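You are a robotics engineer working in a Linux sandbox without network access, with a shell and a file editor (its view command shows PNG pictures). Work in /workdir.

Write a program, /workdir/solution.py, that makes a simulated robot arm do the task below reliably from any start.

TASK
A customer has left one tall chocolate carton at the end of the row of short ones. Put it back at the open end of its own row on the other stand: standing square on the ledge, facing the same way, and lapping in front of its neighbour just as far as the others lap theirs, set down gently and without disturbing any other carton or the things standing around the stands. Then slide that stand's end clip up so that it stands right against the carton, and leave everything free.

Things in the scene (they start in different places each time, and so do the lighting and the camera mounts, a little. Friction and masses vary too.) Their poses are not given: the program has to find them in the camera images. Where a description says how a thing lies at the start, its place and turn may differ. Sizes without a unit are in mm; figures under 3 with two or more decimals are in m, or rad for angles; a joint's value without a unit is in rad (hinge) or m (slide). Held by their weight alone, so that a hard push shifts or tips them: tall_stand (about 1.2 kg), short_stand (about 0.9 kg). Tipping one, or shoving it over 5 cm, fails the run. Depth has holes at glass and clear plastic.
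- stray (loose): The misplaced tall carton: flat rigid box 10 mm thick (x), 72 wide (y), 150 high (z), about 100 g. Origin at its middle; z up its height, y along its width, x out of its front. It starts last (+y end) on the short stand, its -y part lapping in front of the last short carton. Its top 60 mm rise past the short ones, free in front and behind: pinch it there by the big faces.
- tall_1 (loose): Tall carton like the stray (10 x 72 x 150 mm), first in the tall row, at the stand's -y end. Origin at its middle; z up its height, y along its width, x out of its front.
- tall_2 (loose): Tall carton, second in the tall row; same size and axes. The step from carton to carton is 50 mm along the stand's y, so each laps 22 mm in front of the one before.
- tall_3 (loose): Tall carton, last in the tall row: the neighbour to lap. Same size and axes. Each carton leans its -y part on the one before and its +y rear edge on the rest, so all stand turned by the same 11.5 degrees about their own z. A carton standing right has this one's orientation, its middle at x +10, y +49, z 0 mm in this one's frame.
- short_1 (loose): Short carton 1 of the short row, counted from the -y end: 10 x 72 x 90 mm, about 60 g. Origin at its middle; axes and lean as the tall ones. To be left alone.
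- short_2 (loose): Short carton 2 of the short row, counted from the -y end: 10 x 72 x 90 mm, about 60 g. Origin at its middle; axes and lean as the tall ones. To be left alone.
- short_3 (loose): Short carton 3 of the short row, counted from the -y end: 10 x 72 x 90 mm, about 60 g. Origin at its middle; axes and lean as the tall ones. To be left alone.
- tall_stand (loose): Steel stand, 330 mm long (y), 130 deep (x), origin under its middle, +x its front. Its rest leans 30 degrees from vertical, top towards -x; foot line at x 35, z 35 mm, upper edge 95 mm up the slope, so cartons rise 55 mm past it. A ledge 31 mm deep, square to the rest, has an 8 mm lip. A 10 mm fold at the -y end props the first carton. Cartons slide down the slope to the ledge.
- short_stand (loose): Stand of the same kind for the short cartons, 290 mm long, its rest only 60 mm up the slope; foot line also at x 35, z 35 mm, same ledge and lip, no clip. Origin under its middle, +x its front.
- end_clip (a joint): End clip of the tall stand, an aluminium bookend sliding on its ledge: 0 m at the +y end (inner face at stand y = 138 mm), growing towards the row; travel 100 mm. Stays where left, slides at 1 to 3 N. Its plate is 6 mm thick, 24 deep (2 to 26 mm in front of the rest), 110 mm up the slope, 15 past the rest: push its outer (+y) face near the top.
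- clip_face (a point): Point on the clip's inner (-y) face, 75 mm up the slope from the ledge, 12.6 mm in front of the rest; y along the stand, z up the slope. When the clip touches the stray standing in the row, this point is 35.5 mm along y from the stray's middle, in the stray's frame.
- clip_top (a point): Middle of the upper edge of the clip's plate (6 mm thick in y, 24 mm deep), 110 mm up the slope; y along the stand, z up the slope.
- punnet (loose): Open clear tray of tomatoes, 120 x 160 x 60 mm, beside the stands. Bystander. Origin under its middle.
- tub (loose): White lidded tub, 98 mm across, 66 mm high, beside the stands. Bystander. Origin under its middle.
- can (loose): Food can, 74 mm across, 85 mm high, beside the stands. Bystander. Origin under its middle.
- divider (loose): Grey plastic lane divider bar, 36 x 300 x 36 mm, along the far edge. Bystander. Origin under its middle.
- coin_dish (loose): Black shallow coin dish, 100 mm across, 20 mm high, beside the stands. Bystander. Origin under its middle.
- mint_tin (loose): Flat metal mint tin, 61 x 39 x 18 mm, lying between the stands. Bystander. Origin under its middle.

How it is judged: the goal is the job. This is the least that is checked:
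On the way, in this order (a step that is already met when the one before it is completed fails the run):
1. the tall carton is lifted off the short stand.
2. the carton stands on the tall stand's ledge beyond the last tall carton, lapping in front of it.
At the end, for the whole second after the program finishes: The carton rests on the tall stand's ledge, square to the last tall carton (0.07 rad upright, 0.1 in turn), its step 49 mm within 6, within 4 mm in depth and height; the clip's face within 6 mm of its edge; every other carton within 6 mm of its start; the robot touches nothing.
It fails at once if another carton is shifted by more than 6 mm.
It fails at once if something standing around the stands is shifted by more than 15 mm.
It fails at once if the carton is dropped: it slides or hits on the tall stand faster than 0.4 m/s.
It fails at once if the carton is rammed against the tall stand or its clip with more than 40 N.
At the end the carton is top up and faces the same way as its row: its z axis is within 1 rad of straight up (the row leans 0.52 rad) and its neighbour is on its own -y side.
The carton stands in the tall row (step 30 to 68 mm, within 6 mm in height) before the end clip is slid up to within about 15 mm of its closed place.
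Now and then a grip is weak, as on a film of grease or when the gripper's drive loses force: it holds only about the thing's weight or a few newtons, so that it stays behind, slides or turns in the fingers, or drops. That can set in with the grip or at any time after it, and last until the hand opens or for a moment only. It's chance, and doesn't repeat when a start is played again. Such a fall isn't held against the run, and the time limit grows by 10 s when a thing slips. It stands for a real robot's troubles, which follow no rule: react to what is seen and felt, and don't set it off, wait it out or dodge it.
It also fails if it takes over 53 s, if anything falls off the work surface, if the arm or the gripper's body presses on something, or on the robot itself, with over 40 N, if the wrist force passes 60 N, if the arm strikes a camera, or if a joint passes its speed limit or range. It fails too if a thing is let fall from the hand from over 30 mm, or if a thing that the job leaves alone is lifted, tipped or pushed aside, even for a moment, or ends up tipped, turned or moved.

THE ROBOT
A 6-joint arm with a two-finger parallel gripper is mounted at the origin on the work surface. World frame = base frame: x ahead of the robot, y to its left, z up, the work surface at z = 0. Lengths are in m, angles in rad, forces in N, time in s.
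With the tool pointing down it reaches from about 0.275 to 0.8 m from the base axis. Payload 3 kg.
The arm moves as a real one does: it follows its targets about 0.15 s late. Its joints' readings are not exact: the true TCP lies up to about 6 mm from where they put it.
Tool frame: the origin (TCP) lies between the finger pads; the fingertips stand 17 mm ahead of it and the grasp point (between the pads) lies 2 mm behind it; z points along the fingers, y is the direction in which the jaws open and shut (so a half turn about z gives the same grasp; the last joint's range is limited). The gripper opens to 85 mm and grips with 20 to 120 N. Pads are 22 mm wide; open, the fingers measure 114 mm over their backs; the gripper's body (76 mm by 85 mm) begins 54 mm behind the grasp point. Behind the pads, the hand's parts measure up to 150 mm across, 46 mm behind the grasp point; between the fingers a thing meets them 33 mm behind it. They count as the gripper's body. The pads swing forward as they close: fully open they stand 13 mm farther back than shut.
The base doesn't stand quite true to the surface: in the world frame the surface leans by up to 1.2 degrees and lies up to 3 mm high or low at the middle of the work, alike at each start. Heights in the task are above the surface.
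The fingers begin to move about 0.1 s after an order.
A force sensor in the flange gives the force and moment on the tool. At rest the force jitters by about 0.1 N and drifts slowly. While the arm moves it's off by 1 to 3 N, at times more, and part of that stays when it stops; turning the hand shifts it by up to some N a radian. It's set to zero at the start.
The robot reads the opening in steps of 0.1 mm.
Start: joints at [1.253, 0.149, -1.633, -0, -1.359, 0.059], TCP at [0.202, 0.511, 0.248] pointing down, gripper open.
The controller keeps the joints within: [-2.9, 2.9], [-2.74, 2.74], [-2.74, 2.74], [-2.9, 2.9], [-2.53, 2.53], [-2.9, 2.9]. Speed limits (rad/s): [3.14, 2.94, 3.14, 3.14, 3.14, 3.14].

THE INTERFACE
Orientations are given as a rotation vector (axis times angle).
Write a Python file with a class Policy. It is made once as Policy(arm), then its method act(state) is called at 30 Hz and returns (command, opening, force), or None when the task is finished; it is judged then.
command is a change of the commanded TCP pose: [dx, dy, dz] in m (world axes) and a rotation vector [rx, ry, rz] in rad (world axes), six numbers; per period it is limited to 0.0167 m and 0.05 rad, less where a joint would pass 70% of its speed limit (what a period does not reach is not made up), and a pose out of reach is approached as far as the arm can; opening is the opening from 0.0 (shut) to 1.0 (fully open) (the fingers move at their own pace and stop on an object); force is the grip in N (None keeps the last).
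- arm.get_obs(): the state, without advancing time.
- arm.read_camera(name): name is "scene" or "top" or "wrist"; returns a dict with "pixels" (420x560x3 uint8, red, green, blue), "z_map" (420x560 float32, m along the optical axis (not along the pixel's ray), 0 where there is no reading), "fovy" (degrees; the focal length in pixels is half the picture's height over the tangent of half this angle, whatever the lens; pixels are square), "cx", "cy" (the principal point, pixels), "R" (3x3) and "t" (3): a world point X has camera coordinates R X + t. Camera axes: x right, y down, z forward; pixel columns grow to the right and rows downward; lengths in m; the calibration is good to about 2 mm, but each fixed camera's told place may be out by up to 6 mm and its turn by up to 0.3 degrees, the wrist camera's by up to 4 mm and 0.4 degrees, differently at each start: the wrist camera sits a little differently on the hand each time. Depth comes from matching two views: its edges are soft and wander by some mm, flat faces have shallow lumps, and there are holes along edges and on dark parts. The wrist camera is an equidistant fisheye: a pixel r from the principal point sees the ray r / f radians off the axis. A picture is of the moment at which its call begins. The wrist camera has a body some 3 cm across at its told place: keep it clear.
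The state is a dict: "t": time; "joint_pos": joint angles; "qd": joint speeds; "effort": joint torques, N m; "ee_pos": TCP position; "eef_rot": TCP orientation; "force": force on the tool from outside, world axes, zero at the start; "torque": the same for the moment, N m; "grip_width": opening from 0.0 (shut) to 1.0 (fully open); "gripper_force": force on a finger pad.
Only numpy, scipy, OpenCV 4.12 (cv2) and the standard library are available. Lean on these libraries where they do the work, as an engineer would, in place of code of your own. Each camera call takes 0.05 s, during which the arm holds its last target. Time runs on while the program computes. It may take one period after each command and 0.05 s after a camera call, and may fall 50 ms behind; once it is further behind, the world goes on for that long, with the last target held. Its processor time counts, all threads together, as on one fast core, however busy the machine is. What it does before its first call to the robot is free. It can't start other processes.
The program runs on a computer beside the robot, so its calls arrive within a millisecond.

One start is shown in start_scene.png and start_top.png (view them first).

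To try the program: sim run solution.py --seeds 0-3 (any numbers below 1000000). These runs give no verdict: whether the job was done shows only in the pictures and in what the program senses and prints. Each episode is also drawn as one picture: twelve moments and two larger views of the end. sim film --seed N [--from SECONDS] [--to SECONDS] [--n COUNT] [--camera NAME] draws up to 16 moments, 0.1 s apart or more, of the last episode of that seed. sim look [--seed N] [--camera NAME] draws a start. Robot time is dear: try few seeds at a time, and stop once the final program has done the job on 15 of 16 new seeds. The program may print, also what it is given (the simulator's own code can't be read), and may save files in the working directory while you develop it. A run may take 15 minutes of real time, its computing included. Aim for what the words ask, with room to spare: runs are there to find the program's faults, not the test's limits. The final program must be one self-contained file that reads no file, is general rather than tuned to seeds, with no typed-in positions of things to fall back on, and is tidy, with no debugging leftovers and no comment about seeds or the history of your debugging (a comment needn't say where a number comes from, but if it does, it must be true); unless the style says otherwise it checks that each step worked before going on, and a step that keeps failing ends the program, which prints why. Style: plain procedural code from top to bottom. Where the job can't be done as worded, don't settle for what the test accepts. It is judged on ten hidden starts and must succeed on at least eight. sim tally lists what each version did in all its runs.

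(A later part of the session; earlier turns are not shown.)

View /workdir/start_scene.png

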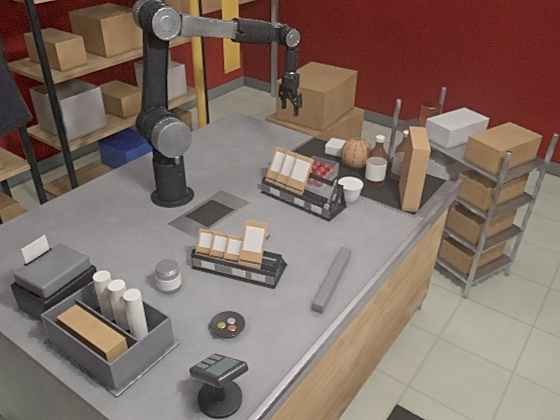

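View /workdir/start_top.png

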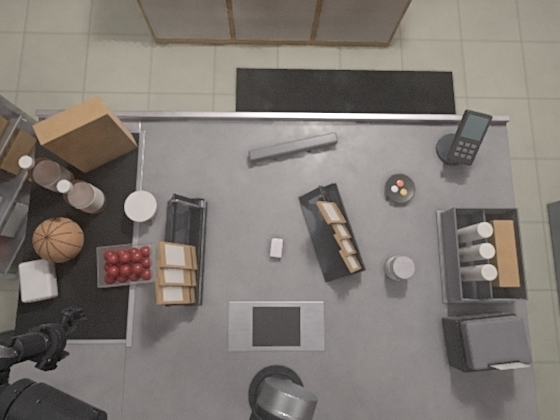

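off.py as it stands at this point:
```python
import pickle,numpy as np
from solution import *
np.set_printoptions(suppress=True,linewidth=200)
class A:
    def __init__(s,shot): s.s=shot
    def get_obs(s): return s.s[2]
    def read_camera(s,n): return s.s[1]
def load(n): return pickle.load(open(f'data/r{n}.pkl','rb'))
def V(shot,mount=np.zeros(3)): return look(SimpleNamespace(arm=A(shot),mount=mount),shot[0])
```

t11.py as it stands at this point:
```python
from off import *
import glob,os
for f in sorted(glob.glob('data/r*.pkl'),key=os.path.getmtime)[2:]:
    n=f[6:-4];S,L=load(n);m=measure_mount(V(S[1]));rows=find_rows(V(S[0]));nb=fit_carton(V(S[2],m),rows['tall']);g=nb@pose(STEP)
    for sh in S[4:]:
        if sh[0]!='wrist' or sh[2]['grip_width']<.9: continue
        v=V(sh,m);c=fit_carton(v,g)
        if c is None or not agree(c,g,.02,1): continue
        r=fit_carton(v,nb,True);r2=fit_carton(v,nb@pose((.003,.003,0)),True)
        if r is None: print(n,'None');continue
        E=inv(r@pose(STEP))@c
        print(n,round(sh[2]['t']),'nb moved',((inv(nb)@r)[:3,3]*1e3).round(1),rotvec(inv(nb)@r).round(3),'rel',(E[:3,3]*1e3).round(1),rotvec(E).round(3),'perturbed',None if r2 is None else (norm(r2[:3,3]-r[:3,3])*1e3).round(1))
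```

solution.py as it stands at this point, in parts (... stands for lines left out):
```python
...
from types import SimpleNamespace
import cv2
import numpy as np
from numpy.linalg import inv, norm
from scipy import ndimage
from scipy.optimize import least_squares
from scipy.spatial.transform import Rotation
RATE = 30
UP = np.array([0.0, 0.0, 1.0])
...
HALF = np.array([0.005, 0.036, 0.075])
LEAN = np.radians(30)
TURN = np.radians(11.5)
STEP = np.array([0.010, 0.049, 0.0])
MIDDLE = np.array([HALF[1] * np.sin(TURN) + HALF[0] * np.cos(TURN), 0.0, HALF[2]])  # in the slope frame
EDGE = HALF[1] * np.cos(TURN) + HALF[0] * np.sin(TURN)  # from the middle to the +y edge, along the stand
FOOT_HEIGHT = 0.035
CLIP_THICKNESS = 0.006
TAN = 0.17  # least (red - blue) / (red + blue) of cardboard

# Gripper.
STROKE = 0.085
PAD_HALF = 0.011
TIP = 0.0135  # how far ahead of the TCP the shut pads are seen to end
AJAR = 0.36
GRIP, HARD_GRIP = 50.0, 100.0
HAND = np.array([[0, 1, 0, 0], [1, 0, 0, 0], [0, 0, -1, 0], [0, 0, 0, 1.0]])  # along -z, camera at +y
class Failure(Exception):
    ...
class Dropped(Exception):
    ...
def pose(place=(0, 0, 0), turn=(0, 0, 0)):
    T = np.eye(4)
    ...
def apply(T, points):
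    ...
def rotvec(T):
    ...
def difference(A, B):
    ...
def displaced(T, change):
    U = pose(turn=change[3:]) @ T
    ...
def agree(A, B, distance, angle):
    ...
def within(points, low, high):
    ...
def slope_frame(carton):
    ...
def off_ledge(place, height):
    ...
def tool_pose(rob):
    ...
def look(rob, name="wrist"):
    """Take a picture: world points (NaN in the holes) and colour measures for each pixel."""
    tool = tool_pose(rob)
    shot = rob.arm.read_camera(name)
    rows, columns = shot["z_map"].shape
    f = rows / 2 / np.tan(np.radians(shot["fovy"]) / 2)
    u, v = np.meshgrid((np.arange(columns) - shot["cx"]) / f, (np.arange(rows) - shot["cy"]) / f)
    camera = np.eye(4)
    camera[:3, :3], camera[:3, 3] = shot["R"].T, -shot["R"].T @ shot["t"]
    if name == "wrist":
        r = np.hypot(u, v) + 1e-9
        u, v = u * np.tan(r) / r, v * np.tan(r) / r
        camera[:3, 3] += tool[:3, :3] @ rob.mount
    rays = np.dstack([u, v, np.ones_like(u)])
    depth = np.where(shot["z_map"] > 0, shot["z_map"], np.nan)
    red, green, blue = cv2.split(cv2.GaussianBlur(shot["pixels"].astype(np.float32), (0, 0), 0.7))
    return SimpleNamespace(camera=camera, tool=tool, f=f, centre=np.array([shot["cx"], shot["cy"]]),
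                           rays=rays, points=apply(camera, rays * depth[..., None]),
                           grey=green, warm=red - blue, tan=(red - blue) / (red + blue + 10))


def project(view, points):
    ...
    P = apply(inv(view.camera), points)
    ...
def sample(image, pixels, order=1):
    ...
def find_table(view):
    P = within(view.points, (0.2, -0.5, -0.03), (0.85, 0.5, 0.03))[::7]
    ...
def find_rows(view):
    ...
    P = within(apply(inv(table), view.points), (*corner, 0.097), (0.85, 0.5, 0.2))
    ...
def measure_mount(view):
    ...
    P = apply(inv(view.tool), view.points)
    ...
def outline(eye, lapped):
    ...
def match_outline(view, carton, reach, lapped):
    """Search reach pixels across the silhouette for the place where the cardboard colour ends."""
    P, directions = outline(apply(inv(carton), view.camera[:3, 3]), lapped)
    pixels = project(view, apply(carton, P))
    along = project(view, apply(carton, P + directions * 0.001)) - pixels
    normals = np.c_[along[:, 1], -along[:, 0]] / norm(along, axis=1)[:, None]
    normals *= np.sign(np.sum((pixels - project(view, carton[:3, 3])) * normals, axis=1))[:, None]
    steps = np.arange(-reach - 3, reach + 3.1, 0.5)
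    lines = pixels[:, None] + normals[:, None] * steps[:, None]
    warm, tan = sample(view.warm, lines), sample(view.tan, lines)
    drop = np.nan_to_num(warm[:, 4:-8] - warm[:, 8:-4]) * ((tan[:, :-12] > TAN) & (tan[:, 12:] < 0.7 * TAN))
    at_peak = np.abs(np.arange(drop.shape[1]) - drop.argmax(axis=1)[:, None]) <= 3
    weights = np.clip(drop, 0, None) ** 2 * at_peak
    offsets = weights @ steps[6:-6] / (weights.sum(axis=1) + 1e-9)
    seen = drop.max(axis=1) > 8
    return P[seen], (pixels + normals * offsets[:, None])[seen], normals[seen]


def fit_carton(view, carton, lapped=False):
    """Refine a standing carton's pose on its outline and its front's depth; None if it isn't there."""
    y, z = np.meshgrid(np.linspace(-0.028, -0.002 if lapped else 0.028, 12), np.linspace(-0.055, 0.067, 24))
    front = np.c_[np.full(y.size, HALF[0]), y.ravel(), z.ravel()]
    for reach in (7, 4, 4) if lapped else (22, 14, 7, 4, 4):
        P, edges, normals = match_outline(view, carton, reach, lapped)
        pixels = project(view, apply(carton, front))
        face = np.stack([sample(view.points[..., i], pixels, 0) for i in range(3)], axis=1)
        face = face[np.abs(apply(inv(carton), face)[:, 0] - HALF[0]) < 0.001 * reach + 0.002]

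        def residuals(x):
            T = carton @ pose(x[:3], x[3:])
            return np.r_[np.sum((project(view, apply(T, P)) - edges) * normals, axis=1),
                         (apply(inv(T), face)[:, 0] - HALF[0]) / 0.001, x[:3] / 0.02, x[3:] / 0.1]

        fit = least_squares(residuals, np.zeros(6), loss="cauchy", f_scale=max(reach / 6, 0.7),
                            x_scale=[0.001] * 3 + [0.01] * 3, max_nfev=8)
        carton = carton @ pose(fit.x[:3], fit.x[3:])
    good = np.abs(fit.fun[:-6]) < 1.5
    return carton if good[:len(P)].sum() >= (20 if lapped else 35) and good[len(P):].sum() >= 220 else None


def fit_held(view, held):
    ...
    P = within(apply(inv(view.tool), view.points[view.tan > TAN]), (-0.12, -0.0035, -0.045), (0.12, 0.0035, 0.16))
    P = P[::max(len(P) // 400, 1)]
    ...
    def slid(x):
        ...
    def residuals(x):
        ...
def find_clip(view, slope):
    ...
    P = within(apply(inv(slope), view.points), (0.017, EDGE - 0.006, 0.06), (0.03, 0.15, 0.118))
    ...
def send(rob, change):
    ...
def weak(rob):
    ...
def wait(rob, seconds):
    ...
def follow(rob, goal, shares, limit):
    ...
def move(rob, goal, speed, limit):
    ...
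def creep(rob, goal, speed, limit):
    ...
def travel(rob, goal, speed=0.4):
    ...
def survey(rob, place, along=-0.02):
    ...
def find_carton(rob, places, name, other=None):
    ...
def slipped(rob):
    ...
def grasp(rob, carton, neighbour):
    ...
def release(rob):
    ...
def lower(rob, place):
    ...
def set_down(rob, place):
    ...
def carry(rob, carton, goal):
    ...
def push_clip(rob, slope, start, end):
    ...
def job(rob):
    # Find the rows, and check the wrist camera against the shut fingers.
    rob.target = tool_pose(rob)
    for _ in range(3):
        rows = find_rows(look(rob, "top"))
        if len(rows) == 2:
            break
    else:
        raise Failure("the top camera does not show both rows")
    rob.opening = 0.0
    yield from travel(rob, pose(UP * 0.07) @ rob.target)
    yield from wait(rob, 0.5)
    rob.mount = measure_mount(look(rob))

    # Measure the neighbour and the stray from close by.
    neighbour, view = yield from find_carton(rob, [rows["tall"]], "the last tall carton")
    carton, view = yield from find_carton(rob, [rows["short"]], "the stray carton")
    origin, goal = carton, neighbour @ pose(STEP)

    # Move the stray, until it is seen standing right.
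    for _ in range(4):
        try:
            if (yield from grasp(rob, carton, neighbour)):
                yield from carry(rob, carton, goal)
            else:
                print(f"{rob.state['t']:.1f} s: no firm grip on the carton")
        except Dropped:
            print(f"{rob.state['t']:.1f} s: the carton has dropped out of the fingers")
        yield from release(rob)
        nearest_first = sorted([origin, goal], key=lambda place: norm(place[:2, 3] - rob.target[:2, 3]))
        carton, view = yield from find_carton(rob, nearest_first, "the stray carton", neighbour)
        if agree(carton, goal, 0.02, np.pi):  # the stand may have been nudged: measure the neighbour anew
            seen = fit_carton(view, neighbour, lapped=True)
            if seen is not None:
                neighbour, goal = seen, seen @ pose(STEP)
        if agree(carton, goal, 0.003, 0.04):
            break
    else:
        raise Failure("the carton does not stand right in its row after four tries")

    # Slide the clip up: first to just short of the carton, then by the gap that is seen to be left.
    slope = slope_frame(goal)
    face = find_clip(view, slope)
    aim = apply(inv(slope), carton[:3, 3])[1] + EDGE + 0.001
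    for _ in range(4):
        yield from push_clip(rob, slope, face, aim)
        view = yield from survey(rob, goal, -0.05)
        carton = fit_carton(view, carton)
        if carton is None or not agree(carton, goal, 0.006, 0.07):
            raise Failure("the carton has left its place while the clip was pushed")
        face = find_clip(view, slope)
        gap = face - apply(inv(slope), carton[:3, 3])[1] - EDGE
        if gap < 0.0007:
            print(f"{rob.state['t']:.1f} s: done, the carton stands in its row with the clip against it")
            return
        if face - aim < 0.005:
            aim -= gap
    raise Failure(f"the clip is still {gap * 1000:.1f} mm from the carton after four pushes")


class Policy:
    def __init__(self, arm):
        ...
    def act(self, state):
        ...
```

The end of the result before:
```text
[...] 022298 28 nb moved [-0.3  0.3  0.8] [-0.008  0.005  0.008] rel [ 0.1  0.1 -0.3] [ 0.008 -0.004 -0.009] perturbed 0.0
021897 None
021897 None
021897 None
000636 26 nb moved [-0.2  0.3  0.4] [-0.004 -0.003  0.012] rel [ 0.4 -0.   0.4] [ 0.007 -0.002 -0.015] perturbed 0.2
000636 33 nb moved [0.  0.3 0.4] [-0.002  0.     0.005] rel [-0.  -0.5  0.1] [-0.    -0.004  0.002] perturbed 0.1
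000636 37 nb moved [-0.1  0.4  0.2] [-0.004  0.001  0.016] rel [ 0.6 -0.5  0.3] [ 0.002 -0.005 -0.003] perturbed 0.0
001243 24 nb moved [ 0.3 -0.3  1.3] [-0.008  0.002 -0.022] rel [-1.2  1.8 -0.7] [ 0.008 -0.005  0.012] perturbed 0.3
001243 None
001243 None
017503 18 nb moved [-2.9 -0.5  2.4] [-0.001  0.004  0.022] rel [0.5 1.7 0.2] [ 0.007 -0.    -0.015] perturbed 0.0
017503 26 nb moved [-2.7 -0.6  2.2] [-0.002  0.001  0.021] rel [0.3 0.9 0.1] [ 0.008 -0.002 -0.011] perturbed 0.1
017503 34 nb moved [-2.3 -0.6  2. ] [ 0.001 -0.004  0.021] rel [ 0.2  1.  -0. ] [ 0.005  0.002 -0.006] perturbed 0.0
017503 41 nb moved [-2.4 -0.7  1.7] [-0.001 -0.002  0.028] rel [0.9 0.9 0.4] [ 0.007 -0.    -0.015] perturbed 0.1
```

```bash
cd /workdir; cat > t12.py <<'E'
from off import *
import glob,os
for f in sorted(glob.glob('data/r*.pkl'),key=os.path.getmtime):
    n=f[6:-4];S,L=load(n);m=measure_mount(V(S[1]));rows=find_rows(V(S[0]));v=V(S[2],m);nb=fit_carton(v,rows['tall'])
    t=lambda p:float(np.round(np.mean(sample(v.tan,project(v,apply(nb,np.array(p)+np.c_[np.zeros(5),np.linspace(-.002,.002,5),np.zeros(5)])))),2))
    print(n,'table',np.nanmedian(v.tan[np.abs(v.points[...,2])<.012]).round(3),'img',np.median(v.tan).round(3),'label',t([.005,0,.02]),'card',t([.005,0,.065]),'top',t([0,0,.075]),'edges',len(match_outline(v,nb,4,False)[0]),len(match_outline(v,nb,4,True)[0]))
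x=[]
for f in sorted(glob.glob('looks/*.png')):
    im=cv2.imread(f).astype(float)[130:330,160:420];x.append(np.median((im[...,2]-im[...,0])/(im[...,2]+im[...,0]+10)))
print(np.sort(x).round(2))
E
python3 t12.py
```

```text
011817 table 0.036 img 0.037 label 0.07000000029802322 card 0.27000001072883606 top 0.25 edges 82 42
034541 table 0.049 img 0.049 label 0.07000000029802322 card 0.23999999463558197 top 0.2199999988079071 edges 82 42
018547 table 0.045 img 0.045 label 0.07999999821186066 card 0.25999999046325684 top 0.23999999463558197 edges 82 42
024257 table 0.039 img 0.039 label 0.07000000029802322 card 0.23999999463558197 top 0.20999999344348907 edges 82 42
052860 table 0.042 img 0.042 label 0.07999999821186066 card 0.20000000298023224 top 0.20000000298023224 edges 58 18
029255 table 0.034 img 0.034 label 0.07000000029802322 card 0.23999999463558197 top 0.23000000417232513 edges 81 41
056618 table 0.033 img 0.033 label 0.07000000029802322 card 0.25 top 0.23000000417232513 edges 82 42
034227 table 0.061 img 0.062 label 0.07999999821186066 card 0.25999999046325684 top 0.25 edges 82 42
022298 table 0.034 img 0.034 label 0.07000000029802322 card 0.25 top 0.23000000417232513 edges 81 41
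021897 table 0.032 img 0.035 label 0.05999999865889549 card 0.2199999988079071 top 0.23000000417232513 edges 80 40
000636 table 0.049 img 0.049 label 0.07000000029802322 card 0.25 top 0.2199999988079071 edges 79 39
001243 table 0.054 img 0.055 label 0.10000000149011612 card 0.23000000417232513 top 0.25 edges 58 18
017503 table 0.03 img 0.03 label 0.05000000074505806 card 0.2199999988079071 top 0.23000000417232513 edges 82 42
[0.   0.   0.   0.   0.   0.01 0.01 0.01 0.01 0.01 0.01 0.01 0.01 0.01 0.01 0.01 0.01 0.01 0.01 0.01 0.01 0.01 0.01 0.02 0.02 0.02 0.02 0.02 0.02 0.02 0.02 0.02 0.02 0.02 0.02 0.02 0.02 0.02 0.03
 0.03 0.03 0.03 0.03 0.03 0.03 0.03 0.03 0.04]
```

```bash
cd /workdir; cat > t13.py <<'E'
from off import *
o=[]
for n in('052860','001243','021897','022298'):
    S,L=load(n);m=measure_mount(V(S[1]));rows=find_rows(V(S[0]));v=V(S[2],m);nb=fit_carton(v,rows['tall'])
    sh=[s for s in S[4:] if s[2]['grip_width']>.9][-3];v2=V(sh,m);col=[]
    for vv,ss,l in((v,S[2],False),(v2,sh,True)):
        im=cv2.resize(ss[1]['pixels'][...,::-1],None,fx=2,fy=2);t=cv2.resize(cv2.applyColorMap(np.clip(vv.tan/.3*255,0,255).astype(np.uint8),cv2.COLORMAP_TURBO),None,fx=2,fy=2)
        for p in match_outline(vv,nb,4,l)[1]: cv2.circle(im,tuple(np.rint(p*2).astype(int)),1,(0,255,0),-1)
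        col.append(np.hstack([im[250:700,350:630],t[250:700,350:630]]))
    o.append(np.vstack(col))
cv2.imwrite('m.png',np.hstack(o))
E
python3 t13.py
```

View /workdir/m.png

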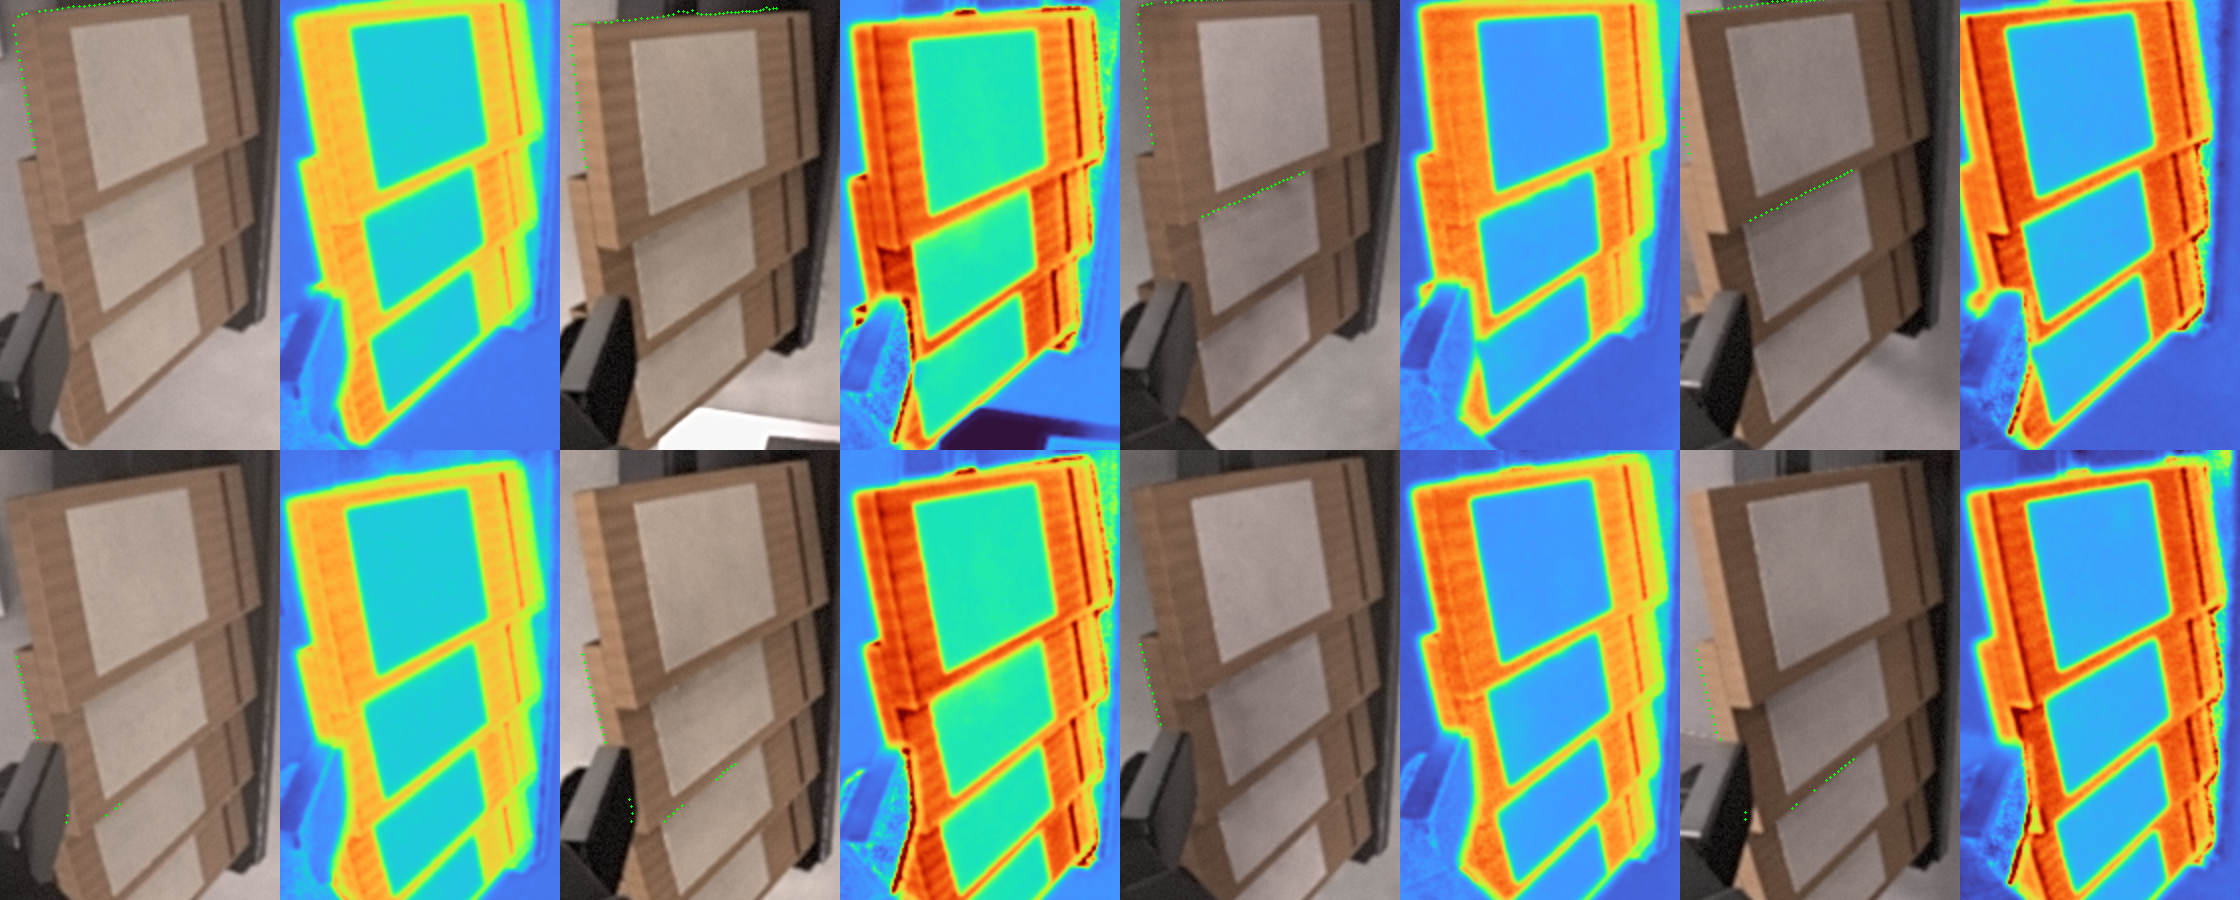

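```bash
cd /workdir; python3 - <<'E'
s=open('solution.py').read()
def rep(a,b):
    global s
    assert s.count(a)==1,a
    s=s.replace(a,b)
rep('TAN = 0.17  # least (red - blue) / (red + blue) of cardboard',"TAN = 0.09  # cardboard's (red - blue) / (red + blue) exceeds the picture's median by at least this")
rep('''    return SimpleNamespace(camera''','''    tan = (red - blue) / (red + blue + 10)
    return SimpleNamespace(camera''')
rep('grey=green, warm=red - blue, tan=(red - blue) / (red + blue + 10))','colours=(red, green, blue), grey=green, tan=tan - np.median(tan[::4, ::4]))')
rep('''    warm, tan = sample(view.warm, lines), sample(view.tan, lines)
    drop = np.nan_to_num(warm[:, 4:-8] - warm[:, 8:-4]) * ((tan[:, :-12] > TAN) & (tan[:, 12:] < 0.7 * TAN))
    at_peak = np.abs(np.arange(drop.shape[1]) - drop.argmax(axis=1)[:, None]) <= 3
    weights = np.clip(drop, 0, None) ** 2 * at_peak
''','''    colours, tan = np.array([sample(image, lines) for image in view.colours]), sample(view.tan, lines)
    leaving = (tan[:, :-12] > TAN) & (tan[:, 12:] < 0.6 * tan[:, :-12])
    contrast = np.nan_to_num(norm(colours[..., 4:-8] - colours[..., 8:-4], axis=0)) * leaving
    at_peak = np.abs(np.arange(contrast.shape[1]) - contrast.argmax(axis=1)[:, None]) <= 3
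    weights = contrast ** 2 * at_peak
''')
rep('seen = drop.max(axis=1) > 8','seen = contrast.max(axis=1) > 10')
rep('''            if seen is not None:
                neighbour, goal = seen, seen @ pose(STEP)
''','''            if seen is not None:
                neighbour = pose(seen[:3, 3] - neighbour[:3, 3]) @ neighbour
                goal = neighbour @ pose(STEP)
''')
open('solution.py','w').write(s)
E
python3 t11.py
cat > t14.py <<'E'
from off import *
import glob,os,copy
rng=np.random.default_rng(0)
def mod(sh,k):
    c=dict(sh[1]);p=c['pixels'].astype(float);g=p.mean(2,keepdims=True)
    p=[p,g+(p-g)*.72,p*[1.08,1,.92],p*[.93,1,1.07],p*.55,p*1.35][k];c['pixels']=np.clip(p,0,255).astype(np.uint8);return(sh[0],c,sh[2])
for f in sorted(glob.glob('data/r*.pkl'),key=os.path.getmtime):
    n=f[6:-4];S,L=load(n);m=measure_mount(V(S[1]));rows=find_rows(V(S[0]));out=[]
    for i,key in((2,'tall'),(3,'short')):
        ref=fit_carton(V(S[i],m),rows[key]);e=[]
        for k in range(6):
            v=V(mod(S[i],k),m)
            for j in range(4):
                r=fit_carton(v,ref@pose(rng.uniform(-1,1,3)*.012,rng.uniform(-1,1,3)*.06))
                e.append(np.nan if r is None else norm(difference(ref,r)[:3])*1e3)
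        up=(slope_frame(ref)@pose(turn=(0,LEAN,0)))[:3,2]
        out.append('%s none %d max %.1f up %s'%(key,np.isnan(e).sum(),np.nanmax(e),up[:2].round(3)))
    h0=inv(pose((0,.008,.05))@HAND);hs=[s for s in S[4:] if 8<s[2]['grip_width']*85<10.5][:3]
    out.append(str([round(float(max(norm(difference(fit_held(V(s,m),h0),fit_held(V(mod(s,k),m),h0))[:3]) for k in(1,2,3,4))*1e3),1) for s in hs]))
    print(n,*out,sep=' | ')
E
python3 t14.py
```

```text
018547 17 nb moved [-1.3 -0.5  1. ] [-0.008  0.003  0.01 ] rel [0.5 1.8 0.4] [ 0.01   0.001 -0.011] perturbed 0.0
018547 22 nb moved [-0.6 -1.6  0.4] [-0.004  0.004 -0.012] rel [-0.3  1.8 -0.1] [ 0.002 -0.001  0.001] perturbed 0.0
018547 27 nb moved [-0.7 -1.7  0.4] [-0.002  0.005 -0.013] rel [-0.4  3.8 -0.5] [ 0.028 -0.001  0.   ] perturbed 0.0
024257 15 nb moved [0.5 0.6 0.5] [ 0.008 -0.003 -0.005] rel [-1.3 -0.1 -9.7] [-0.008  0.008  0.009] perturbed 0.2
024257 23 nb moved [-0.4  0.1  0.2] [0.002 0.003 0.015] rel [ 0.3  1.1 -9.6] [ 0.015 -0.001 -0.002] perturbed 0.1
024257 27 nb moved [-0.3  0.   0.5] [0.001 0.002 0.01 ] rel [ -0.    0.3 -10. ] [ 0.005 -0.001  0.002] perturbed 0.1
052860 17 nb moved [-0.3  0.3  0.1] [-0.005  0.001  0.024] rel [1.5 0.7 1. ] [ 0.004  0.001 -0.026] perturbed 0.0
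052860 23 nb moved [0.3 0.5 0.8] [-0.004  0.003  0.002] rel [-0.1  1.9 -0.2] [ 0.024 -0.002 -0.003] perturbed 0.1
052860 28 nb moved [0.1 0.4 0.6] [-0.006  0.004  0.009] rel [0.4 1.1 0.2] [ 0.008 -0.006 -0.008] perturbed 0.0
029255 17 nb moved [-0.1 -4.2  0.7] [-0.017  0.001 -0.002] rel [-0.2  6.1  0.6] [0.02  0.001 0.001] perturbed 0.1
029255 24 nb moved [-0.2  0.1 -0.4] [-0.005  0.001  0.014] rel [1.1 3.  0.6] [ 0.035 -0.004 -0.021] perturbed 4.1
029255 29 nb moved [ 0.   0.1 -0. ] [-0.002 -0.001 -0.002] rel [-0.1  1.8  0.2] [ 0.011 -0.001 -0.007] perturbed 0.1
056618 21 nb moved [-0.1  0.6  1.5] [-0.011  0.01   0.001] rel [-0.4 -0.6  0.2] [ 0.009 -0.009  0.003] perturbed 0.0
056618 29 nb moved [-0.   0.5  0.9] [-0.006  0.006 -0.002] rel [-0.3  1.2 -0. ] [ 0.033 -0.005  0.01 ] perturbed 0.1
056618 33 nb moved [0.  0.3 1.1] [-0.005  0.007 -0.013] rel [-0.9  1.3 -0.4] [ 0.028 -0.009  0.021] perturbed 0.1
034227 16 nb moved [-0.6 -0.1 -0.4] [ 0.005 -0.005  0.005] rel [0.6 0.9 0.1] [-0.006  0.005 -0.009] perturbed 0.0
034227 23 nb moved [-1.  -1.1  0.5] [ 0.004 -0.004  0.005] rel [-0.   1.  -0.2] [ 0.    -0.    -0.007] perturbed 0.0
034227 28 nb moved [-1.2 -1.1  0.2] [ 0.008 -0.004  0.007] rel [ 0.2  1.5 -0.3] [ 0.004 -0.001 -0.008] perturbed 0.0
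022298 17 nb moved [-0.1  0.1  1. ] [-0.008  0.002 -0.001] rel [-0.3  0.6 -0.5] [0.01  0.002 0.004] perturbed 0.1
022298 24 nb moved [-0.4  0.1  0.6] [-0.011  0.004  0.011] rel [ 0.5  1.6 -0.4] [ 0.031 -0.001 -0.01 ] perturbed 0.0
022298 28 nb moved [-0.2  0.1  0.9] [-0.012  0.006  0.005] rel [ 0.   0.9 -0.5] [ 0.02  -0.003 -0.006] perturbed 0.1
021897 26 nb moved [0.5 0.4 0.8] [-0.001  0.    -0.008] rel [-1.   0.6 -0.7] [ 0.    -0.001  0.005] perturbed 0.0
021897 33 nb moved [-0.6 -0.7  0.4] [-0.002 -0.002  0.011] rel [ 0.2  2.6 -0.2] [ 0.031 -0.001  0.002] perturbed 0.0
021897 37 nb moved [-0.7 -0.6  0.4] [ 0.    -0.     0.011] rel [ 0.3  1.6 -0.3] [ 0.011 -0.006 -0.003] perturbed 0.0
000636 26 nb moved [-0.2  0.1  0.3] [-0.005 -0.003  0.01 ] rel [ 0.3 -0.   0.4] [ 0.003 -0.002 -0.012] perturbed 0.1
000636 33 nb moved [ 0.  -0.1  0.3] [-0.006 -0.001  0.002] rel [-0.1  1.1  0.2] [ 0.024 -0.004  0.008] perturbed 0.0
000636 37 nb moved [-0.2 -0.   0.2] [-0.008  0.001  0.016] rel [ 0.8 -0.   0.2] [ 0.009 -0.006 -0.007] perturbed 0.0
001243 24 nb moved [0.3 0.2 0.9] [ 0.007  0.002 -0.018] rel [-1.1  1.2 -0.7] [-0.005 -0.005  0.01 ] perturbed 0.1
001243 32 nb moved [-0.5 -0.4  0.7] [ 0.006  0.    -0.002] rel [-0.4  1.8 -0.4] [ 0.005 -0.007  0.007] perturbed 0.1
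001243 36 nb moved [-0.6 -0.4  0.7] [0.004 0.002 0.001] rel [-0.2  1.8 -0.4] [ 0.009 -0.008  0.004] perturbed 0.0
017503 18 nb moved [-2.9 -3.5  3.3] [-0.054  0.004  0.027] rel [0.7 4.6 1.9] [ 0.057 -0.    -0.02 ] perturbed 0.1
017503 26 nb moved [-2.5 -3.8  3.6] [-0.064  0.001  0.014] rel [-0.2  4.1  1.9] [ 0.068 -0.    -0.005] perturbed 0.7
017503 34 nb moved [-2.2 -3.5  3.1] [-0.053 -0.005  0.015] rel [-0.3  3.9  1.6] [ 0.056  0.005 -0.002] perturbed 0.2
017503 41 nb moved [-2.2 -3.6  2.8] [-0.054 -0.004  0.022] rel [0.4 3.7 2. ] [ 0.056  0.003 -0.011] perturbed 0.1
011817 | tall none 0 max 10.5 up [ 0.023 -0.017] | short none 0 max 10.0 up [ 0.024 -0.017] | [0.0, 0.1, 0.1]
034541 | tall none 0 max 10.7 up [ 0.028 -0.01 ] | short none 0 max 10.7 up [ 0.023 -0.008] | [0.1, 0.1, 0.0]
018547 | tall none 0 max 10.3 up [ 0.023 -0.009] | short none 0 max 9.6 up [ 0.019 -0.006] | [0.1, 0.1, 0.1]
024257 | tall none 0 max 10.5 up [ 0.019 -0.009] | short none 0 max 9.5 up [ 0.025 -0.006] | [0.1, 0.0, 0.0]
052860 | tall none 0 max 8.7 up [ 0.025 -0.011] | short none 0 max 0.1 up [ 0.019 -0.012] | [0.1, 0.0, 0.1]
029255 | tall none 0 max 0.1 up [ 0.016 -0.015] | short none 0 max 0.1 up [ 0.012 -0.012] | [0.1, 0.1, 0.0]
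056618 | tall none 0 max 9.4 up [ 0.022 -0.007] | short none 0 max 10.5 up [ 0.023 -0.007] | [0.0, 0.0, 0.1]
034227 | tall none 0 max 11.2 up [ 0.02  -0.008] | short none 0 max 9.5 up [ 0.02  -0.009] | [0.1, 0.0, 0.0]
022298 | tall none 0 max 8.8 up [ 0.019 -0.015] | short none 0 max 0.2 up [ 0.02  -0.009] | [0.1, 0.1, 0.0]
021897 | tall none 0 max 0.1 up [ 0.019 -0.011] | short none 0 max 0.1 up [ 0.024 -0.008] | [0.0, 0.1, 0.0]
000636 | tall none 0 max 10.7 up [ 0.014 -0.008] | short none 0 max 10.0 up [ 0.017 -0.004] | [0.1, 0.1, 0.0]
001243 | tall none 0 max 0.1 up [ 0.023 -0.013] | short none 0 max 0.0 up [ 0.019 -0.012] | [0.1, 0.1, 0.0]
017503 | tall none 0 max 8.5 up [ 0.017 -0.007] | short none 0 max 0.0 up [ 0.02  -0.008] | [0.1, 0.1, 0.1]
```

```bash
cd /workdir; python3 - <<'E'
s=open('solution.py').read()
def rep(a,b):
    global s
    assert s.count(a)==1,a
    s=s.replace(a,b)
rep('''    tan = (red - blue) / (red + blue + 10)
''','''    tan = (red - blue) / (red + blue + 10)
    tan -= np.median(tan[::4, ::4])
''')
rep('colours=(red, green, blue), grey=green, tan=tan - np.median(tan[::4, ::4]))','grey=green, tan=tan, chroma=(tan - TAN / 2) * (red + blue))')
rep('''    colours, tan = np.array([sample(image, lines) for image in view.colours]), sample(view.tan, lines)
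    leaving = (tan[:, :-12] > TAN) & (tan[:, 12:] < 0.6 * tan[:, :-12])
    contrast = np.nan_to_num(norm(colours[..., 4:-8] - colours[..., 8:-4], axis=0)) * leaving
''','''    chroma, tan = sample(view.chroma, lines), sample(view.tan, lines)
    leaving = (tan[:, :-12] > TAN) & (tan[:, 12:] < TAN)
    contrast = np.nan_to_num(chroma[:, 4:-8] - chroma[:, 8:-4]).clip(0) * leaving
''')
rep('contrast.max(axis=1) > 10','contrast.max(axis=1) > 5')
rep('TAN = 0.09','TAN = 0.10')
open('solution.py','w').write(s)
E
python3 t11.py; python3 t14.py
```

```text
018547 17 nb moved [-1.2 -0.4  1.2] [-0.007  0.005  0.005] rel [ 0.1  1.7 -0. ] [ 0.007 -0.001 -0.006] perturbed 0.2
018547 22 nb moved [-0.5 -1.5  1. ] [-0.004  0.006 -0.023] rel [-0.9  1.6 -0.8] [-0.004 -0.002  0.011] perturbed 0.0
018547 27 nb moved [-0.6 -1.5  0.7] [-0.004  0.005 -0.02 ] rel [-0.8  3.1 -0.8] [ 0.021 -0.001  0.006] perturbed 0.2
024257 15 nb moved [0.6 0.6 0.7] [ 0.008 -0.004 -0.006] rel [-1.3 -0.1 -0.9] [-0.007  0.006  0.008] perturbed 0.0
024257 23 nb moved [-0.3  0.1  0.4] [0.004 0.003 0.009] rel [-0.2 -0.4 -0.5] [-0.01  -0.002  0.005] perturbed 0.0
024257 27 nb moved [-0.4  0.1  0.2] [0.001 0.002 0.017] rel [ 0.3  0.  -0.1] [ 0.005 -0.    -0.005] perturbed 0.0
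052860 17 nb moved [-0.4 -0.7  0.2] [-0.012  0.     0.023] rel [1.6 1.8 1. ] [ 0.017  0.001 -0.025] perturbed 0.1
052860 23 nb moved [ 0.1 -0.6  0.8] [-0.012  0.002  0.002] rel [0.1 1.8 0.1] [ 0.016 -0.001 -0.005] perturbed 0.0
052860 28 nb moved [-0.  -0.6  0.7] [-0.015  0.004  0.008] rel [0.6 1.  0.3] [ 0.004 -0.005 -0.01 ] perturbed 0.1
029255 17 nb moved [-0.3  0.   0.1] [-0.006  0.002  0.007] rel [0.5 2.1 0.7] [ 0.011  0.001 -0.009] perturbed 0.0
029255 24 nb moved [-0.3  0.  -0.3] [-0.003 -0.     0.012] rel [1.1 1.5 0.7] [ 0.002 -0.003 -0.02 ] perturbed 0.1
029255 29 nb moved [ 0.1 -0.  -0.1] [ 0.004 -0.003 -0.006] rel [-0.3  2.3  0.1] [ 0.007  0.003 -0.003] perturbed 0.1
056618 21 nb moved [-0.   0.8  1.6] [-0.006  0.011  0.005] rel [-0.3 -0.7  0. ] [ 0.007 -0.009 -0.003] perturbed 0.1
056618 29 nb moved [-0.   0.6  0.8] [-0.002  0.007  0.003] rel [-0.2  0.4  0.3] [ 0.024 -0.008  0.009] perturbed 0.1
056618 33 nb moved [-0.   0.6  0.9] [-0.001  0.008 -0.004] rel [-0.5  0.5  0.2] [ 0.022 -0.01   0.015] perturbed 0.0
034227 16 nb moved [-0.6 -0.2  0.1] [-0.002 -0.003  0.002] rel [0.5 1.  0. ] [-0.     0.004 -0.008] perturbed 0.1
034227 23 nb moved [-1.1 -1.2  0.6] [ 0.    -0.003  0.005] rel [ 0.   0.9 -0.1] [ 0.001 -0.001 -0.007] perturbed 0.1
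034227 28 nb moved [-1.3 -1.1  0.3] [ 0.006 -0.003  0.009] rel [ 0.4  1.3 -0.1] [ 0.003 -0.    -0.01 ] perturbed 0.0
022298 17 nb moved [-0.1  0.7  0.7] [ 0.005  0.002 -0.   ] rel [-0.2 -0.3 -0.1] [-0.005  0.     0.001] perturbed 0.0
022298 24 nb moved [-0.4  0.5  0.6] [-0.003  0.005  0.01 ] rel [ 0.4  0.9 -0.2] [ 0.023 -0.002 -0.009] perturbed 0.0
022298 28 nb moved [-0.2  0.6  0.9] [-0.002  0.007  0.006] rel [ 0.1  0.7 -0.4] [ 0.017 -0.004 -0.01 ] perturbed 0.0
021897 26 nb moved [ 0.4 -0.5  1. ] [-0.011 -0.001 -0.012] rel [-0.8  1.4 -0.5] [0.01  0.    0.004] perturbed 0.1
021897 33 nb moved [-0.7 -1.4  0.4] [-0.01  -0.003  0.008] rel [ 0.4  2.2 -0.1] [ 0.028 -0.002 -0.001] perturbed 0.1
021897 37 nb moved [-0.7 -1.3  0.5] [-0.008 -0.001  0.006] rel [ 0.3  1.3 -0.4] [ 0.01  -0.005 -0.004] perturbed 0.0
000636 26 nb moved [-0.3  0.8 -0.2] [0.008 0.001 0.014] rel [ 0.8 -0.3  0.6] [ 0.    -0.003 -0.02 ] perturbed 0.1
000636 33 nb moved [0.1 0.6 0. ] [ 0.007  0.001 -0.007] rel [-0.5 -0.   0.1] [ 0.001 -0.003  0.012] perturbed 0.2
000636 37 nb moved [-0.1  0.8 -0.2] [0.005 0.005 0.014] rel [ 0.7 -0.3  0.5] [ 0.003 -0.007 -0.005] perturbed 0.1
001243 24 nb moved [ 0.1 -0.8  1.1] [-0.014  0.003 -0.013] rel [-0.6  2.2 -0.2] [ 0.018 -0.003  0.003] perturbed 0.2
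001243 32 nb moved [-0.6 -1.3  0.8] [-0.011  0.001 -0.001] rel [-0.   2.2  0. ] [ 0.021 -0.005  0.005] perturbed 0.1
001243 36 nb moved [-0.7 -1.3  0.9] [-0.014  0.003  0.004] rel [0.2 1.3 0.2] [ 0.009 -0.008 -0.003] perturbed 0.0
017503 18 nb moved [-2.9 -0.1  2.2] [0.008 0.004 0.024] rel [0.6 1.4 0.2] [-0.002 -0.001 -0.016] perturbed 0.1
017503 26 nb moved [-2.7 -0.3  2.1] [0.006 0.004 0.023] rel [0.4 0.7 0.2] [ 0.    -0.002 -0.014] perturbed 0.1
017503 34 nb moved [-2.3 -0.3  1.9] [ 0.01  -0.002  0.021] rel [ 0.1  0.7 -0.2] [-0.004  0.002 -0.006] perturbed 0.0
017503 41 nb moved [-2.4 -0.5  1.7] [ 0.005 -0.001  0.028] rel [0.9 0.7 0.4] [ 0.002 -0.001 -0.018] perturbed 0.0
011817 | tall none 0 max 46.6 up [ 0.019 -0.017] | short none 0 max 1.8 up [ 0.022 -0.019] | [0.2, 0.1, 0.0]
034541 | tall none 0 max 9.3 up [ 0.025 -0.011] | short none 0 max 9.4 up [ 0.025 -0.009] | [0.1, 0.0, 0.0]
018547 | tall none 0 max 2.4 up [ 0.022 -0.009] | short none 0 max 1.4 up [ 0.017 -0.008] | [0.2, 0.1, 0.0]
024257 | tall none 0 max 9.5 up [ 0.02  -0.008] | short none 0 max 8.3 up [ 0.02  -0.008] | [0.1, 0.0, 0.0]
052860 | tall none 0 max 0.8 up [ 0.02  -0.015] | short none 0 max 1.5 up [ 0.017 -0.012] | [0.1, 0.1, 0.9]
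029255 | tall none 0 max 8.9 up [ 0.02  -0.014] | short none 0 max 0.7 up [ 0.017 -0.013] | [0.1, 0.1, 0.0]
056618 | tall none 0 max 1.2 up [ 0.022 -0.005] | short none 0 max 9.5 up [ 0.022 -0.008] | [0.0, 0.1, 0.1]
034227 | tall none 0 max 9.5 up [ 0.019 -0.009] | short none 0 max 0.2 up [ 0.019 -0.009] | [0.1, 0.0, 0.1]
022298 | tall none 0 max 0.3 up [ 0.028 -0.01 ] | short none 0 max 0.2 up [ 0.019 -0.01 ] | [0.1, 0.1, 0.0]
021897 | tall none 0 max 0.4 up [ 0.015 -0.013] | short none 0 max 0.3 up [ 0.016 -0.011] | [0.1, 0.1, 0.0]
000636 | tall none 0 max 9.2 up [ 0.024 -0.003] | short none 0 max 8.6 up [ 0.016 -0.005] | [0.1, 0.1, 0.1]
001243 | tall none 0 max 0.6 up [ 0.014 -0.016] | short none 0 max 0.3 up [ 0.018 -0.011] | [0.2, 0.1, 0.0]
017503 | tall none 0 max 0.4 up [ 0.025 -0.005] | short none 0 max 0.6 up [ 0.022 -0.008] | [0.1, 0.1, 0.0]
```

```bash
cd /workdir; cat > t15.py <<'E'
from off import *
import glob,os,solution
exec(open('t14.py').read().split('for f in')[0].split('import glob,os,copy')[1])
bad=0;N=0
for f in sorted(glob.glob('data/r*.pkl'),key=os.path.getmtime):
    n=f[6:-4];S,L=load(n);m=measure_mount(V(S[1]));rows=find_rows(V(S[0]))
    for i,key in((2,'tall'),(3,'short')):
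        ref=fit_carton(V(S[i],m),rows[key])
        for k in range(6):
            v=V(mod(S[i],k),m)
            for j in range(4):
                p=pose(rng.uniform(-1,1,3)*.012,rng.uniform(-1,1,3)*.06);r=fit_carton(v,ref@p);N+=1
                if r is None or norm(difference(ref,r)[:3])>.0015: bad+=1;print(n,key,k,(p[:3,3]*1e3).round(),None if r is None else ((inv(ref)@r)[:3,3]*1e3).round(1))
print(bad,N)
E
python3 t15.py
```

```text
011817 tall 3 [ 10.  11. -12.] [  0.1   0.1 -46.6]
011817 short 5 [-3. -2.  1.] [ 0.   0.  -1.7]
011817 short 5 [ 6.  8. -9.] [ 0.   0.1 -1.8]
011817 short 5 [ 8. -2. 12.] [ 0.   0.1 -1.7]
011817 short 5 [10. -1.  9.] [ 0.   0.1 -1.7]
034541 tall 5 [-8.  2. 11.] [ 0.  -0.  -9.3]
034541 tall 5 [12.  8.  7.] [ 0.  -0.  -9.3]
034541 tall 5 [ 1. -7.  7.] [ 0.  -0.  -9.3]
034541 tall 5 [ 4.  6. -9.] [ 0.  -0.  -9.3]
034541 short 5 [-5. -6.  4.] [ 0.   0.1 -9.4]
034541 short 5 [4. 2. 3.] [ 0.   0.1 -9.4]
034541 short 5 [ -9. -10.   1.] [ 0.   0.1 -9.4]
034541 short 5 [-3. -1. -7.] [ 0.   0.1 -9.4]
018547 tall 5 [ 6. -2. 12.] [-0.1  0.1 -2.4]
018547 tall 5 [ 5. -2. -0.] [-0.1  0.1 -2.4]
018547 tall 5 [1. 2. 9.] [-0.   0.1 -2.4]
018547 tall 5 [11.  5. 10.] [-0.1  0.1 -2.4]
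024257 tall 5 [-5.  7. -5.] [-0.   0.1 -9.5]
024257 tall 5 [ 3. -4.  1.] [-0.   0.1 -9.5]
024257 tall 5 [-10.  -3.  -8.] [-0.   0.1 -9.5]
024257 tall 5 [-0. -2.  2.] [-0.   0.1 -9.5]
024257 short 5 [-9.  8. -4.] [-0.1  0.1 -8.3]
024257 short 5 [ 10. -12.   2.] [-0.1  0.1 -8.3]
024257 short 5 [-11.  -9.   8.] [-0.1  0.1 -8.3]
024257 short 5 [  2.   1. -12.] [-0.1  0.1 -8.3]
029255 tall 1 [  8. -10.   9.] [-0.  -0.5  8.9]
056618 short 5 [ 7. -7. -4.] [ 0.   0.1 -9.5]
056618 short 5 [-10.  -4.  11.] [ 0.   0.1 -9.5]
056618 short 5 [-10.   3.  10.] [-0.   0.  -1.9]
056618 short 5 [ -5. -10.   0.] [-0.   0.1 -9.5]
034227 tall 3 [-11.  -3.   9.] [-0.  -0.   9.5]
000636 tall 5 [-8.  7. -8.] [ 0.   0.1 -9.2]
000636 tall 5 [  4. -11.  -8.] [ 0.   0.1 -9.2]
000636 tall 5 [ 3.  9. -1.] [ 0.   0.1 -9.2]
000636 tall 5 [-7.  6.  1.] [ 0.   0.1 -9.2]
000636 short 5 [-3.  1.  4.] [-0.  -0.  -8.6]
000636 short 5 [-4. 11.  3.] [-0.  -0.  -8.6]
000636 short 5 [-10.   7.  -6.] [-0.1 -0.  -8.6]
000636 short 5 [10. -7.  9.] [-0.1 -0.  -8.6]
39 624
```

```bash
cd /workdir; python3 - <<'E'
s=open('solution.py').read()
def rep(a,b):
    global s
    assert s.count(a)==1,a
    s=s.replace(a,b)
rep('''    for reach in (7, 4, 4) if lapped else (22, 14, 7, 4, 4):
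''','''    cloud = within(view.points, carton[:3, 3] - 0.11, carton[:3, 3] + 0.11)
    for reach in (7, 4, 4) if lapped else (22, 14, 7, 4, 4):
        top = within(apply(inv(carton), cloud), (-0.003, -0.025, 0.055), (0.002, 0.025, 0.11))
        if reach < 22 and len(top) > 50:
            carton = carton @ pose((0, 0, np.median(top[:, 2]) - HALF[2]))
''')
rep("on its outline and its front's depth","on its outline and its faces' depth")
rep('chroma=(tan - TAN / 2) * (red + blue)','chroma=(tan - KK) * (red + blue)')
rep('RATE = 30\n','RATE = 30\nimport os;KK=float(os.environ["KK"])\n')
open('solution.py','w').write(s)
E
for k in -0.04 0 0.05; do echo KK $k; KK=$k python3 t15.py | tail -12;  KK=$k python3 t11.py | python3 -c "
import sys,re,numpy as np
L=sys.stdin.readlines();A=np.array([[float(x) for g in re.findall(r'\[(.*?)\]',l) for x in g.split()] for l in L if 'rel' in l and '[' in l])
print(len(L),len(A),'rel mean',A[:,6:].mean(0).round(3),'sd',A[:,6:].std(0).round(3),'max',np.abs(A[:,6:]).max(0))"; done
```

```text
KK -0.04
056618 short 5 [-10.  -4.  11.] [ 0.   0.  -1.8]
056618 short 5 [-10.   3.  10.] [ 0.   0.  -1.8]
056618 short 5 [ -5. -10.   0.] [ 0.  -0.  -1.8]
000636 tall 5 [-8.  7. -8.] [-0.   0.   1.8]
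000636 tall 5 [  4. -11.  -8.] [0.  0.  1.8]
000636 tall 5 [ 3.  9. -1.] [0.  0.  1.8]
000636 tall 5 [-7.  6.  1.] [0.  0.  1.8]
000636 short 5 [-3.  1.  4.] [-0.  -0.  -5.7]
000636 short 5 [-4. 11.  3.] [ 0.  -0.  -5.7]
000636 short 5 [-10.   7.  -6.] [-0.  -0.  -5.7]
000636 short 5 [10. -7.  9.] [ 0.  -0.  -5.7]
26 624
34 34 rel mean [ 0.118  0.588  0.085  0.003 -0.002 -0.005] sd [0.571 0.791 0.369 0.005 0.003 0.009] max [1.7   1.7   1.4   0.013 0.01  0.027]
KK 0
056618 short 5 [-10.  -4.  11.] [ 0.  -0.  -1.7]
056618 short 5 [-10.   3.  10.] [ 0.  -0.  -1.7]
056618 short 5 [ -5. -10.   0.] [ 0.  -0.  -1.7]
000636 tall 5 [-8.  7. -8.] [-0.  -0.   1.9]
000636 tall 5 [  4. -11.  -8.] [-0. -0.  2.]
000636 tall 5 [ 3.  9. -1.] [-0.  -0.   1.9]
000636 tall 5 [-7.  6.  1.] [-0.  -0.   1.9]
000636 short 5 [-3.  1.  4.] [-0.  -0.  -5.6]
000636 short 5 [-4. 11.  3.] [-0.  -0.  -5.6]
000636 short 5 [-10.   7.  -6.] [-0.  -0.  -5.6]
000636 short 5 [10. -7.  9.] [-0.  -0.  -5.6]
28 624
34 34 rel mean [ 0.126  0.744  0.024  0.005 -0.002 -0.005] sd [0.612 0.786 0.393 0.005 0.003 0.009] max [1.9   1.9   1.3   0.014 0.01  0.029]
KK 0.05
056618 short 5 [-10.  -4.  11.] [ 0.  -0.  -1.6]
056618 short 5 [-10.   3.  10.] [-0.  -0.  -1.6]
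056618 short 5 [ -5. -10.   0.] [ 0.  -0.  -1.6]
000636 tall 5 [-8.  7. -8.] [-0.  0.  2.]
000636 tall 5 [  4. -11.  -8.] [-0.  0.  2.]
000636 tall 5 [ 3.  9. -1.] [-0.  0.  2.]
000636 tall 5 [-7.  6.  1.] [-0.  0.  2.]
000636 short 5 [-3.  1.  4.] [-0.  -0.  -5.4]
000636 short 5 [-4. 11.  3.] [ 0.  -0.  -5.3]
000636 short 5 [-10.   7.  -6.] [ 0.  -0.  -5.4]
000636 short 5 [10. -7.  9.] [ 0.  -0.  -5.4]
30 624
34 34 rel mean [ 0.115  1.    -0.018  0.007 -0.002 -0.004] sd [0.614 0.912 0.448 0.01  0.003 0.01 ] max [1.8   3.    1.1   0.028 0.01  0.027]
```

```bash
cd /workdir; python3 - <<'E'
s=open('solution.py').read()
def rep(a,b):
    global s
    assert s.count(a)==1,a
    s=s.replace(a,b)
rep('chroma=(tan - KK) * (red + blue)','chroma=tan * (red + blue)')
rep('import os;KK=float(os.environ["KK"])\n','')
rep('''        top = within(apply(inv(carton), cloud), (-0.003, -0.025, 0.055), (0.002, 0.025, 0.11))
        if reach < 22 and len(top) > 50:
            carton = carton @ pose((0, 0, np.median(top[:, 2]) - HALF[2]))
''','''        top = np.empty((0, 3))
        if reach < 22:  # once the front has been found, the top is known by lying just behind it
            top = within(apply(inv(carton), cloud), (-0.003, -0.025, 0.055), (0.002, 0.025, 0.11))
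            top = apply(carton, top[::max(len(top) // 100, 1)])
''')
rep('''(apply(inv(T), face)[:, 0] - HALF[0]) / 0.001, x[:3] / 0.02, x[3:] / 0.1]''','''(apply(inv(T), face)[:, 0] - HALF[0]) / 0.001,
                         (apply(inv(T), top)[:, 2] - HALF[2]) / 0.001, x[:3] / 0.02, x[3:] / 0.1]''')
rep('''    good = np.abs(fit.fun[:-6]) < 1.5
    return carton if good[:len(P)].sum() >= (20 if lapped else 35) and good[len(P):].sum() >= 220 else None''','''    on_edge, on_face, _ = np.split(np.abs(fit.fun) < 1.5, [len(P), len(P) + len(face)])
    return carton if on_edge.sum() >= (15 if lapped else 25) and on_face.sum() >= 220 else None''')
open('solution.py','w').write(s)
E
python3 t15.py | tail -22; python3 t11.py | python3 -c "
import sys,re,numpy as np
L=sys.stdin.readlines();A=np.array([[float(x) for g in re.findall(r'\[(.*?)\]',l) for x in g.split()] for l in L if 'rel' in l and '[' in l])
print(len(L),len(A),'rel mean',A[:,6:].mean(0).round(3),'sd',A[:,6:].std(0).round(3),'max',np.abs(A[:,6:]).max(0))"; python3 t14.py
```

```text
0 624
34 34 rel mean [ 0.156  0.75   0.2    0.004 -0.002 -0.005] sd [0.445 0.817 0.224 0.005 0.003 0.007] max [1.2   2.    0.7   0.013 0.009 0.018]
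011817 | tall none 0 max 0.2 up [ 0.019 -0.017] | short none 0 max 0.1 up [ 0.024 -0.017] | [0.2, 0.1, 0.0]
034541 | tall none 0 max 0.2 up [ 0.025 -0.01 ] | short none 0 max 0.1 up [ 0.025 -0.009] | [0.1, 0.0, 0.0]
018547 | tall none 0 max 0.1 up [ 0.022 -0.008] | short none 0 max 0.1 up [ 0.018 -0.007] | [0.2, 0.1, 0.0]
024257 | tall none 0 max 0.1 up [ 0.02  -0.007] | short none 0 max 0.1 up [ 0.021 -0.009] | [0.1, 0.0, 0.0]
052860 | tall none 0 max 0.7 up [ 0.027 -0.011] | short none 0 max 0.5 up [ 0.023 -0.011] | [0.1, 0.1, 0.9]
029255 | tall none 0 max 0.1 up [ 0.018 -0.015] | short none 0 max 0.1 up [ 0.014 -0.013] | [0.1, 0.1, 0.0]
056618 | tall none 0 max 0.2 up [ 0.023 -0.006] | short none 0 max 0.1 up [ 0.022 -0.006] | [0.0, 0.1, 0.1]
034227 | tall none 0 max 0.1 up [ 0.02  -0.008] | short none 0 max 0.1 up [ 0.019 -0.009] | [0.1, 0.0, 0.1]
022298 | tall none 0 max 0.2 up [ 0.024 -0.012] | short none 0 max 0.1 up [ 0.019 -0.009] | [0.1, 0.1, 0.0]
021897 | tall none 0 max 0.1 up [ 0.021 -0.011] | short none 0 max 0.2 up [ 0.02  -0.011] | [0.1, 0.1, 0.0]
000636 | tall none 0 max 0.1 up [ 0.02  -0.005] | short none 0 max 0.1 up [ 0.018 -0.004] | [0.1, 0.1, 0.1]
001243 | tall none 0 max 0.4 up [ 0.021 -0.016] | short none 0 max 0.1 up [ 0.019 -0.012] | [0.2, 0.1, 0.0]
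017503 | tall none 0 max 0.1 up [ 0.022 -0.007] | short none 0 max 0.1 up [ 0.022 -0.008] | [0.1, 0.1, 0.0]
```

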